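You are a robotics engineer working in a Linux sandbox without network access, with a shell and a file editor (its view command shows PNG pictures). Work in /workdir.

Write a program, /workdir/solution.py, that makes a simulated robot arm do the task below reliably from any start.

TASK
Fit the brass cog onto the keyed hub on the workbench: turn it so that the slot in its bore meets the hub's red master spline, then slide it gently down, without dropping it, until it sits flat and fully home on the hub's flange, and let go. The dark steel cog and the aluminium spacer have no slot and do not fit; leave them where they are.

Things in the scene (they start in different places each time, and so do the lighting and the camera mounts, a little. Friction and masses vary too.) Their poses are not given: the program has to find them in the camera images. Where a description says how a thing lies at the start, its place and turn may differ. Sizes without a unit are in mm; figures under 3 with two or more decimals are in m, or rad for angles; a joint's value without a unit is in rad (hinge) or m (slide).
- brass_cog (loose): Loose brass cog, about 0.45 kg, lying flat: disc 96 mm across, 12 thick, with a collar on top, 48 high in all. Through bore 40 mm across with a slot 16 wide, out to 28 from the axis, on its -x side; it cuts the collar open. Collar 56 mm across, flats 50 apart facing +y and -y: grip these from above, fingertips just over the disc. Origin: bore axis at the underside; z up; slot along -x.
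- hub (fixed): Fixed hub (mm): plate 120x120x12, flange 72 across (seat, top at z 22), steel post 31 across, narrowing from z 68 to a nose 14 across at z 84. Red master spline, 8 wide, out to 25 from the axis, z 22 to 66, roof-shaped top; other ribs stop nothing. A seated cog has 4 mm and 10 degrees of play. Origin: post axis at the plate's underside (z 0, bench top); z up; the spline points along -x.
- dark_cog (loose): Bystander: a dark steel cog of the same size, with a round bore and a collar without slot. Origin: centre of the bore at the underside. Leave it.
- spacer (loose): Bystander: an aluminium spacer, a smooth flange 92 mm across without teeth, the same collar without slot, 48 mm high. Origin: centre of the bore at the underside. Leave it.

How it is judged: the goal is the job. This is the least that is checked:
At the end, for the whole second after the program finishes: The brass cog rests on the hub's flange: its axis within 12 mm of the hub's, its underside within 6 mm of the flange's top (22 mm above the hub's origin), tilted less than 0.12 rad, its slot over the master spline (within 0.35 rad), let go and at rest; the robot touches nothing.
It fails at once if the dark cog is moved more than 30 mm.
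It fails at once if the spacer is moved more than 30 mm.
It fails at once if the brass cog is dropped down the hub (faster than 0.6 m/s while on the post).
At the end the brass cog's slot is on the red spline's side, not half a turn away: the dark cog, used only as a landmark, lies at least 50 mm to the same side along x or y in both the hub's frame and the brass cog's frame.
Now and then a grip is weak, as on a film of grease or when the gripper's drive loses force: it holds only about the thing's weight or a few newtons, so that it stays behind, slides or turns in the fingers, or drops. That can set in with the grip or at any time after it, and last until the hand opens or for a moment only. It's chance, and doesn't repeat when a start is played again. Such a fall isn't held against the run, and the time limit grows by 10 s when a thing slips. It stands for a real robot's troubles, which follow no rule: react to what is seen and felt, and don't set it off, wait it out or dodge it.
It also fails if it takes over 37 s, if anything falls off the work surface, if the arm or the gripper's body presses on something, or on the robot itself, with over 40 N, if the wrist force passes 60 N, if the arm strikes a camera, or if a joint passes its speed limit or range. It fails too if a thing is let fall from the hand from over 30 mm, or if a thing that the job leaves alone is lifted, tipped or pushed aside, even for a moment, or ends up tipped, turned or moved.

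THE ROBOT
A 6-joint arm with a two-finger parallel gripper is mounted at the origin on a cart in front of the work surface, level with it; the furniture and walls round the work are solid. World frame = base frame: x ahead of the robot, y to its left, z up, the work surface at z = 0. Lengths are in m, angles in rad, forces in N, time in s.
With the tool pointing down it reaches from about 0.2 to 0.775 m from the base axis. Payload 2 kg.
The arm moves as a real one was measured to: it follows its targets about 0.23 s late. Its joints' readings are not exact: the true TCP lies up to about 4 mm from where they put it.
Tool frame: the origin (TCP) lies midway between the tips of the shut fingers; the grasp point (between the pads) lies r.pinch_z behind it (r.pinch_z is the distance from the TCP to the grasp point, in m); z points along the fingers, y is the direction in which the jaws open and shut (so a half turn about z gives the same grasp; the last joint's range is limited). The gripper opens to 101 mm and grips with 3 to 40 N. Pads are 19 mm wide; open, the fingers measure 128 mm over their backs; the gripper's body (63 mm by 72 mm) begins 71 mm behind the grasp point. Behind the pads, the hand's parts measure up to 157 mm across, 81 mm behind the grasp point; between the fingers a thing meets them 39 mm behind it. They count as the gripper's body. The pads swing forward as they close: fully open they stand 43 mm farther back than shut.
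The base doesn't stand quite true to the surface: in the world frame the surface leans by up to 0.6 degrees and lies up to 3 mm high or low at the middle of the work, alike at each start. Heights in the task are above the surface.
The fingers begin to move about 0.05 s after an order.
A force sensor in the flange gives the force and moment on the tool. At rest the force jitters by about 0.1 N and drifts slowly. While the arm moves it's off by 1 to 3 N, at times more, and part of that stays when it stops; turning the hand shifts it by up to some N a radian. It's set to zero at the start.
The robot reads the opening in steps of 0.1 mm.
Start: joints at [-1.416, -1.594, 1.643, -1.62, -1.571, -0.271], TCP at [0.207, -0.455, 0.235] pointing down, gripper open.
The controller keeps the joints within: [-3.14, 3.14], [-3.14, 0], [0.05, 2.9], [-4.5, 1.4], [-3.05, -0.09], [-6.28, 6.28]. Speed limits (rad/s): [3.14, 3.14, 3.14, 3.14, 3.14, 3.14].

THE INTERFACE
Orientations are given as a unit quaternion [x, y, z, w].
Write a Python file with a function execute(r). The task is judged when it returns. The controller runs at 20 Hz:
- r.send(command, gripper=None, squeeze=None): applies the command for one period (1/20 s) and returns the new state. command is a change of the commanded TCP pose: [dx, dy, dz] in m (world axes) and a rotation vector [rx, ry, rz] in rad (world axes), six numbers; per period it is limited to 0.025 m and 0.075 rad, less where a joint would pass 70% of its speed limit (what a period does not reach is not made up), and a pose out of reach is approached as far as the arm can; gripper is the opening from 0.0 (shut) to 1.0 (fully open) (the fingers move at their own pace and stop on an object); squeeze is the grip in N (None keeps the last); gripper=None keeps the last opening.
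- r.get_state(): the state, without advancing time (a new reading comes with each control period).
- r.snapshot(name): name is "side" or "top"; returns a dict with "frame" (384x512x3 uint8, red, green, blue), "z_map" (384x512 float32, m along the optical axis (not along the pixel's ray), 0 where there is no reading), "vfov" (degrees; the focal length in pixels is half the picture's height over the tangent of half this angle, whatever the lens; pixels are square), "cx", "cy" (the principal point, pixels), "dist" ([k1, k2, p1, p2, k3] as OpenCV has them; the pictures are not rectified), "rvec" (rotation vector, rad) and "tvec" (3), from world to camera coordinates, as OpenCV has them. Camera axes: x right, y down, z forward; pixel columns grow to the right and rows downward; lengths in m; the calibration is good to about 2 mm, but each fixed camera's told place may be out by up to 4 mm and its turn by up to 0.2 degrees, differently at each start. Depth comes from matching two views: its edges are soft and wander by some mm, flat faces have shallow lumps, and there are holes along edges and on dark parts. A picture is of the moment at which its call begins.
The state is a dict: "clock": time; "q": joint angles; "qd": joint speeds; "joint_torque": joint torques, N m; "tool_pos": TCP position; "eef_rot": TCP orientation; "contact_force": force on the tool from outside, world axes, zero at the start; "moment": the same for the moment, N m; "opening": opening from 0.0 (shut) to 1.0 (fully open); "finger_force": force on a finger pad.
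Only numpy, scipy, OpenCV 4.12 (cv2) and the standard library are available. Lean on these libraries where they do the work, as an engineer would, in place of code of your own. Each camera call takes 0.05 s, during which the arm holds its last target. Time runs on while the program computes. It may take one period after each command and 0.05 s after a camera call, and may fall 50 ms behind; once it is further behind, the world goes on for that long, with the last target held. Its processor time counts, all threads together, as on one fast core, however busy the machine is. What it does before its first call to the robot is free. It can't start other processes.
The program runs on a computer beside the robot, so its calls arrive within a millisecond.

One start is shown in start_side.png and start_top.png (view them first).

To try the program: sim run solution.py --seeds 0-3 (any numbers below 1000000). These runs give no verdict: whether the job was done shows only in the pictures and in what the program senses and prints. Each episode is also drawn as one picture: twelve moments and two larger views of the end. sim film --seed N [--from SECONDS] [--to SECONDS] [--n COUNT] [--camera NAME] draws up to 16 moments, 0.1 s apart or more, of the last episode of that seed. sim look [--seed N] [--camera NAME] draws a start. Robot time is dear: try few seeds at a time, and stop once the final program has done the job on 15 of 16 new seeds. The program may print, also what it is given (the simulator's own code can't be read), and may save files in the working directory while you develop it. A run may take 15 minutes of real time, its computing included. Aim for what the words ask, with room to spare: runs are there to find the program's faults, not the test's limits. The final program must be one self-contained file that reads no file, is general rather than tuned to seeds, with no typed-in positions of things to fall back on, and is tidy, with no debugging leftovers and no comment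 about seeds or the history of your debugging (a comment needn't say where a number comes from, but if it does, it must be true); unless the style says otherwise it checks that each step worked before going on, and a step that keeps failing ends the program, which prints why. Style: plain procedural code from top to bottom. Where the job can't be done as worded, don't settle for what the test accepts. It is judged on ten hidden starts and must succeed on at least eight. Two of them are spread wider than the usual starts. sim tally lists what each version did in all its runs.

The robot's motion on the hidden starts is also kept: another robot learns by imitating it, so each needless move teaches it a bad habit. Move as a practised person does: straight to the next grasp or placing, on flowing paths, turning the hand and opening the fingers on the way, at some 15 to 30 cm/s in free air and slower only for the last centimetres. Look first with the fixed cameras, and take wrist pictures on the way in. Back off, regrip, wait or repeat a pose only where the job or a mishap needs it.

View /workdir/start_side.png

View /workdir/start_top.png

```bash
cd /workdir; ls -la; sim --help; sim run --help; sim look --help; sim film --help; python3 -c "import sys,cv2,scipy;print(sys.version,cv2.__version__,scipy.__version__)"; nproc
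```

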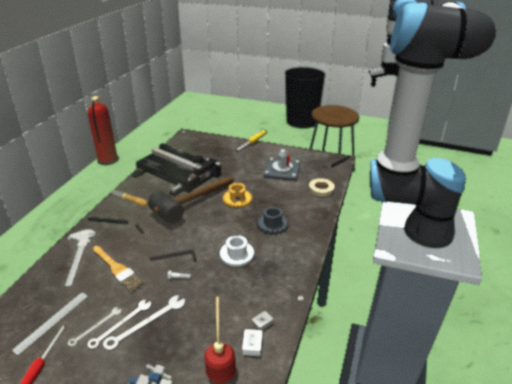

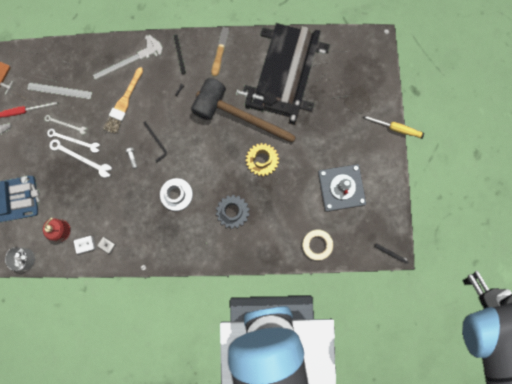

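```text
total 564
drwxr-xr-x  3 agent agent   4096 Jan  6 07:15 .
drwxr-xr-x 23 root  root    4096 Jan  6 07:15 ..
drwxr-xr-x  2 agent agent   4096 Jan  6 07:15 pics
-rw-r--r--  1 agent agent 309044 Jan  1  1970 start_side.png
-rw-r--r--  1 agent agent 253941 Jan  1  1970 start_top.png
usage: sim [-h] {run,look,film,tally} ...

positional arguments:
  {run,look,film,tally}

options:
  -h, --help            show this help message and exit
usage: sim run [-h] [--seeds SEEDS] [--film] program

positional arguments:
  program

options:
  -h, --help     show this help message and exit
  --seeds SEEDS
  --film
usage: sim look [-h] [--seed SEED] [--camera CAMERA]

options:
  -h, --help       show this help message and exit
  --seed SEED
  --camera CAMERA
usage: sim film [-h] [--seed SEED] [--from START] [--to STOP] [--n N]
                [--camera CAMERA]

options:
  -h, --help       show this help message and exit
  --seed SEED
  --from START
  --to STOP
  --n N
  --camera CAMERA
3.13.15 (main, Aug  5 2026, 12:25:43) [GCC 15.3.0] 4.12.0 1.16.1
4
```

```bash
cd /workdir; mkdir -p data; cat > cap.py <<'E'
import numpy as np, pickle, time, os, glob
def execute(r):
    d={'state':r.get_state(),'top':r.snapshot('top'),'side':r.snapshot('side'),'top2':r.snapshot('top'),'pinch':r.pinch_z}
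    n=len(glob.glob('/workdir/data/s*.pkl'))
    print(n,d['state'],r.pinch_z,[a for a in dir(r) if not a.startswith('_')])
    for c in('top','side'): print({k:v for k,v in d[c].items() if k not in('frame','z_map')})
    pickle.dump(d,open('/workdir/data/s%02d.pkl'%n,'wb'))
E
time sim run cap.py --seeds 0-1; ls data pics; sim tally
```

```text
seed 0: ran (1.45 s)
  peaks (forces smoothed over 0.04 s; joint_speed as a share of its limit): {'wrist_N': 0.02, 'joint_speed': 0.0}
  printed:
    0 {'clock': 0.0, 'q': array([-1.4163  , -1.5939  ,  1.6434  , -1.6203  , -1.5708  , -0.271308]), 'qd': array([ 1.10252621e-03, -5.55145141e-04, -1.89093785e-03, -1.39227611e-03,
           -1.65387652e-03,  2.72792372e-05]), 'joint_torque': array([ 1.48717776e-01, -2.13745487e+01, -2.24806481e+01, -2.43336389e+00,
           -7.92089293e-03,  1.90298849e-02]), 'tool_pos': array([ 0.20652836, -0.45534534,  0.23499387]), 'eef_rot': array([ 8.40551432e-01, -5.41731750e-01, -1.51614064e-07,  2.59291941e-06]), 'contact_force': array([0., 0., 0.]), 'moment': array([-5.97932999e-05, -8.41310832e-04,  5.08917672e-04]), 'finger_force': 0.0, 'opening': 1.0003174603174603} 0.015 ['Unreachable', 'get_state', 'pinch_z', 'send', 'snapshot']
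    {'vfov': 44.33565088069636, 'cx': 258.38750079225775, 'cy': 196.3896428984125, 'dist': array([-0.15571316,  0.        ,  0.        ,  0.        ,  0.        ]), 'rvec': array([ 2.15594294, -2.14599056,  0.16196482]), 'tvec': array([0.04456626, 0.51318278, 1.2804088 ])}
    {'vfov': 48.875088623599574, 'cx': 264.8306221280984, 'cy': 197.05266682408953, 'dist': array([-0.13037935,  0.        ,  0.        ,  0.        ,  0.        ]), 'rvec': array([ 0.361592  , -2.61854518,  1.41507794]), 'tvec': array([0.48007783, 0.09478711, 1.25031754])}
seed 1: ran (1.45 s)
  peaks (forces smoothed over 0.04 s; joint_speed as a share of its limit): {'wrist_N': 0.02, 'joint_speed': 0.0}
  printed:
    1 {'clock': 0.0, 'q': array([-1.4163  , -1.5939  ,  1.6434  , -1.6203  , -1.5708  , -0.271296]), 'qd': array([-0.00021855,  0.00037612, -0.00160917, -0.0006767 ,  0.00202228,
            0.00169418]), 'joint_torque': array([  0.15905528, -21.43705949, -22.4570543 ,  -2.42628447,
             0.04475671,   0.04435393]), 'tool_pos': array([ 0.20652836, -0.45534534,  0.23499387]), 'eef_rot': array([ 8.40548182e-01, -5.41736794e-01, -1.51598506e-07,  2.59292031e-06]), 'contact_force': array([0., 0., 0.]), 'moment': array([0.00975127, 0.00650047, 0.00367439]), 'finger_force': 0.0, 'opening': 1.0003174603174603} 0.015 ['Unreachable', 'get_state', 'pinch_z', 'send', 'snapshot']
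    {'vfov': 44.33565088069636, 'cx': 258.38750079225775, 'cy': 196.3896428984125, 'dist': array([-0.15571316,  0.        ,  0.        ,  0.        ,  0.        ]), 'rvec': array([ 2.14623217, -2.18650223,  0.14162536]), 'tvec': array([0.03612315, 0.48241112, 1.28976528])}
    {'vfov': 48.875088623599574, 'cx': 264.8306221280984, 'cy': 197.05266682408953, 'dist': array([-0.13037935,  0.        ,  0.        ,  0.        ,  0.        ]), 'rvec': array([ 0.34689315, -2.64576895,  1.39989517]), 'tvec': array([0.47738404, 0.08823353, 1.27317452])}
2 run
data:
s00.pkl
s01.pkl

pics:
version 1, cap.py: 2 runs, on seeds 0-1; peak wrist force 0 N, highest fall 0 mm, largest shift of a thing to be left alone 0 mm
The program as it stands hasn't run.

real	0m5.103s
user	0m0.020s
sys	0m0.008s
```

```bash
cd /workdir; cat > v.py <<'E'
import numpy as np,pickle,cv2,sys
from scipy.spatial.transform import Rotation as R
def cloud(s):
    f=192/np.tan(np.radians(s['vfov']/2));K=np.array([[f,0,s['cx']],[0,f,s['cy']],[0,0,1]])
    u,v=np.meshgrid(np.arange(512.),np.arange(384.))
    n=cv2.undistortPointsIter(np.stack([u,v],-1).reshape(-1,1,2),K,s['dist'],None,None,(3,30,1e-9)).reshape(384,512,2)
    P=np.dstack([n,np.ones((384,512))])*s['z_map'][...,None]
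    Rm=R.from_rotvec(s['rvec']).as_matrix()
    return (P-s['tvec'])@Rm,K,-Rm.T@s['tvec']
if __name__=='__main__':
  d=pickle.load(open('data/s%02d.pkl'%int(sys.argv[1]),'rb'))
  rows=[]
  for c,(x0,y0) in (('top',(140,115)),('side',(180,130))):
    s=d[c];W,K,C=cloud(s);print(C)
    im=s['frame'][y0:y0+150,x0:x0+240,::-1]
    h=W[y0:y0+150,x0:x0+240,2]
    hc=cv2.applyColorMap(np.clip((h+.01)/.1*255,0,255).astype('uint8'),cv2.COLORMAP_TURBO);hc[s['z_map'][y0:y0+150,x0:x0+240]==0]=0
    rows.append(np.hstack([cv2.resize(im,None,fx=4,fy=4,interpolation=cv2.INTER_CUBIC),cv2.resize(hc,None,fx=4,fy=4,interpolation=cv2.INTER_NEAREST)]))
  cv2.imwrite('o.png',np.vstack(rows))
E
python3 v.py 0; sim look --seed 2; sim look --seed 3 --camera wrist; ls pics
```

View /workdir/o.png

```text
[0.32576655 0.05663421 1.33994706]
[0.17724233 1.086815   0.76822626]
picture: /workdir/pics/look_1.png
look_1.png
refused: cameras: side, top
```

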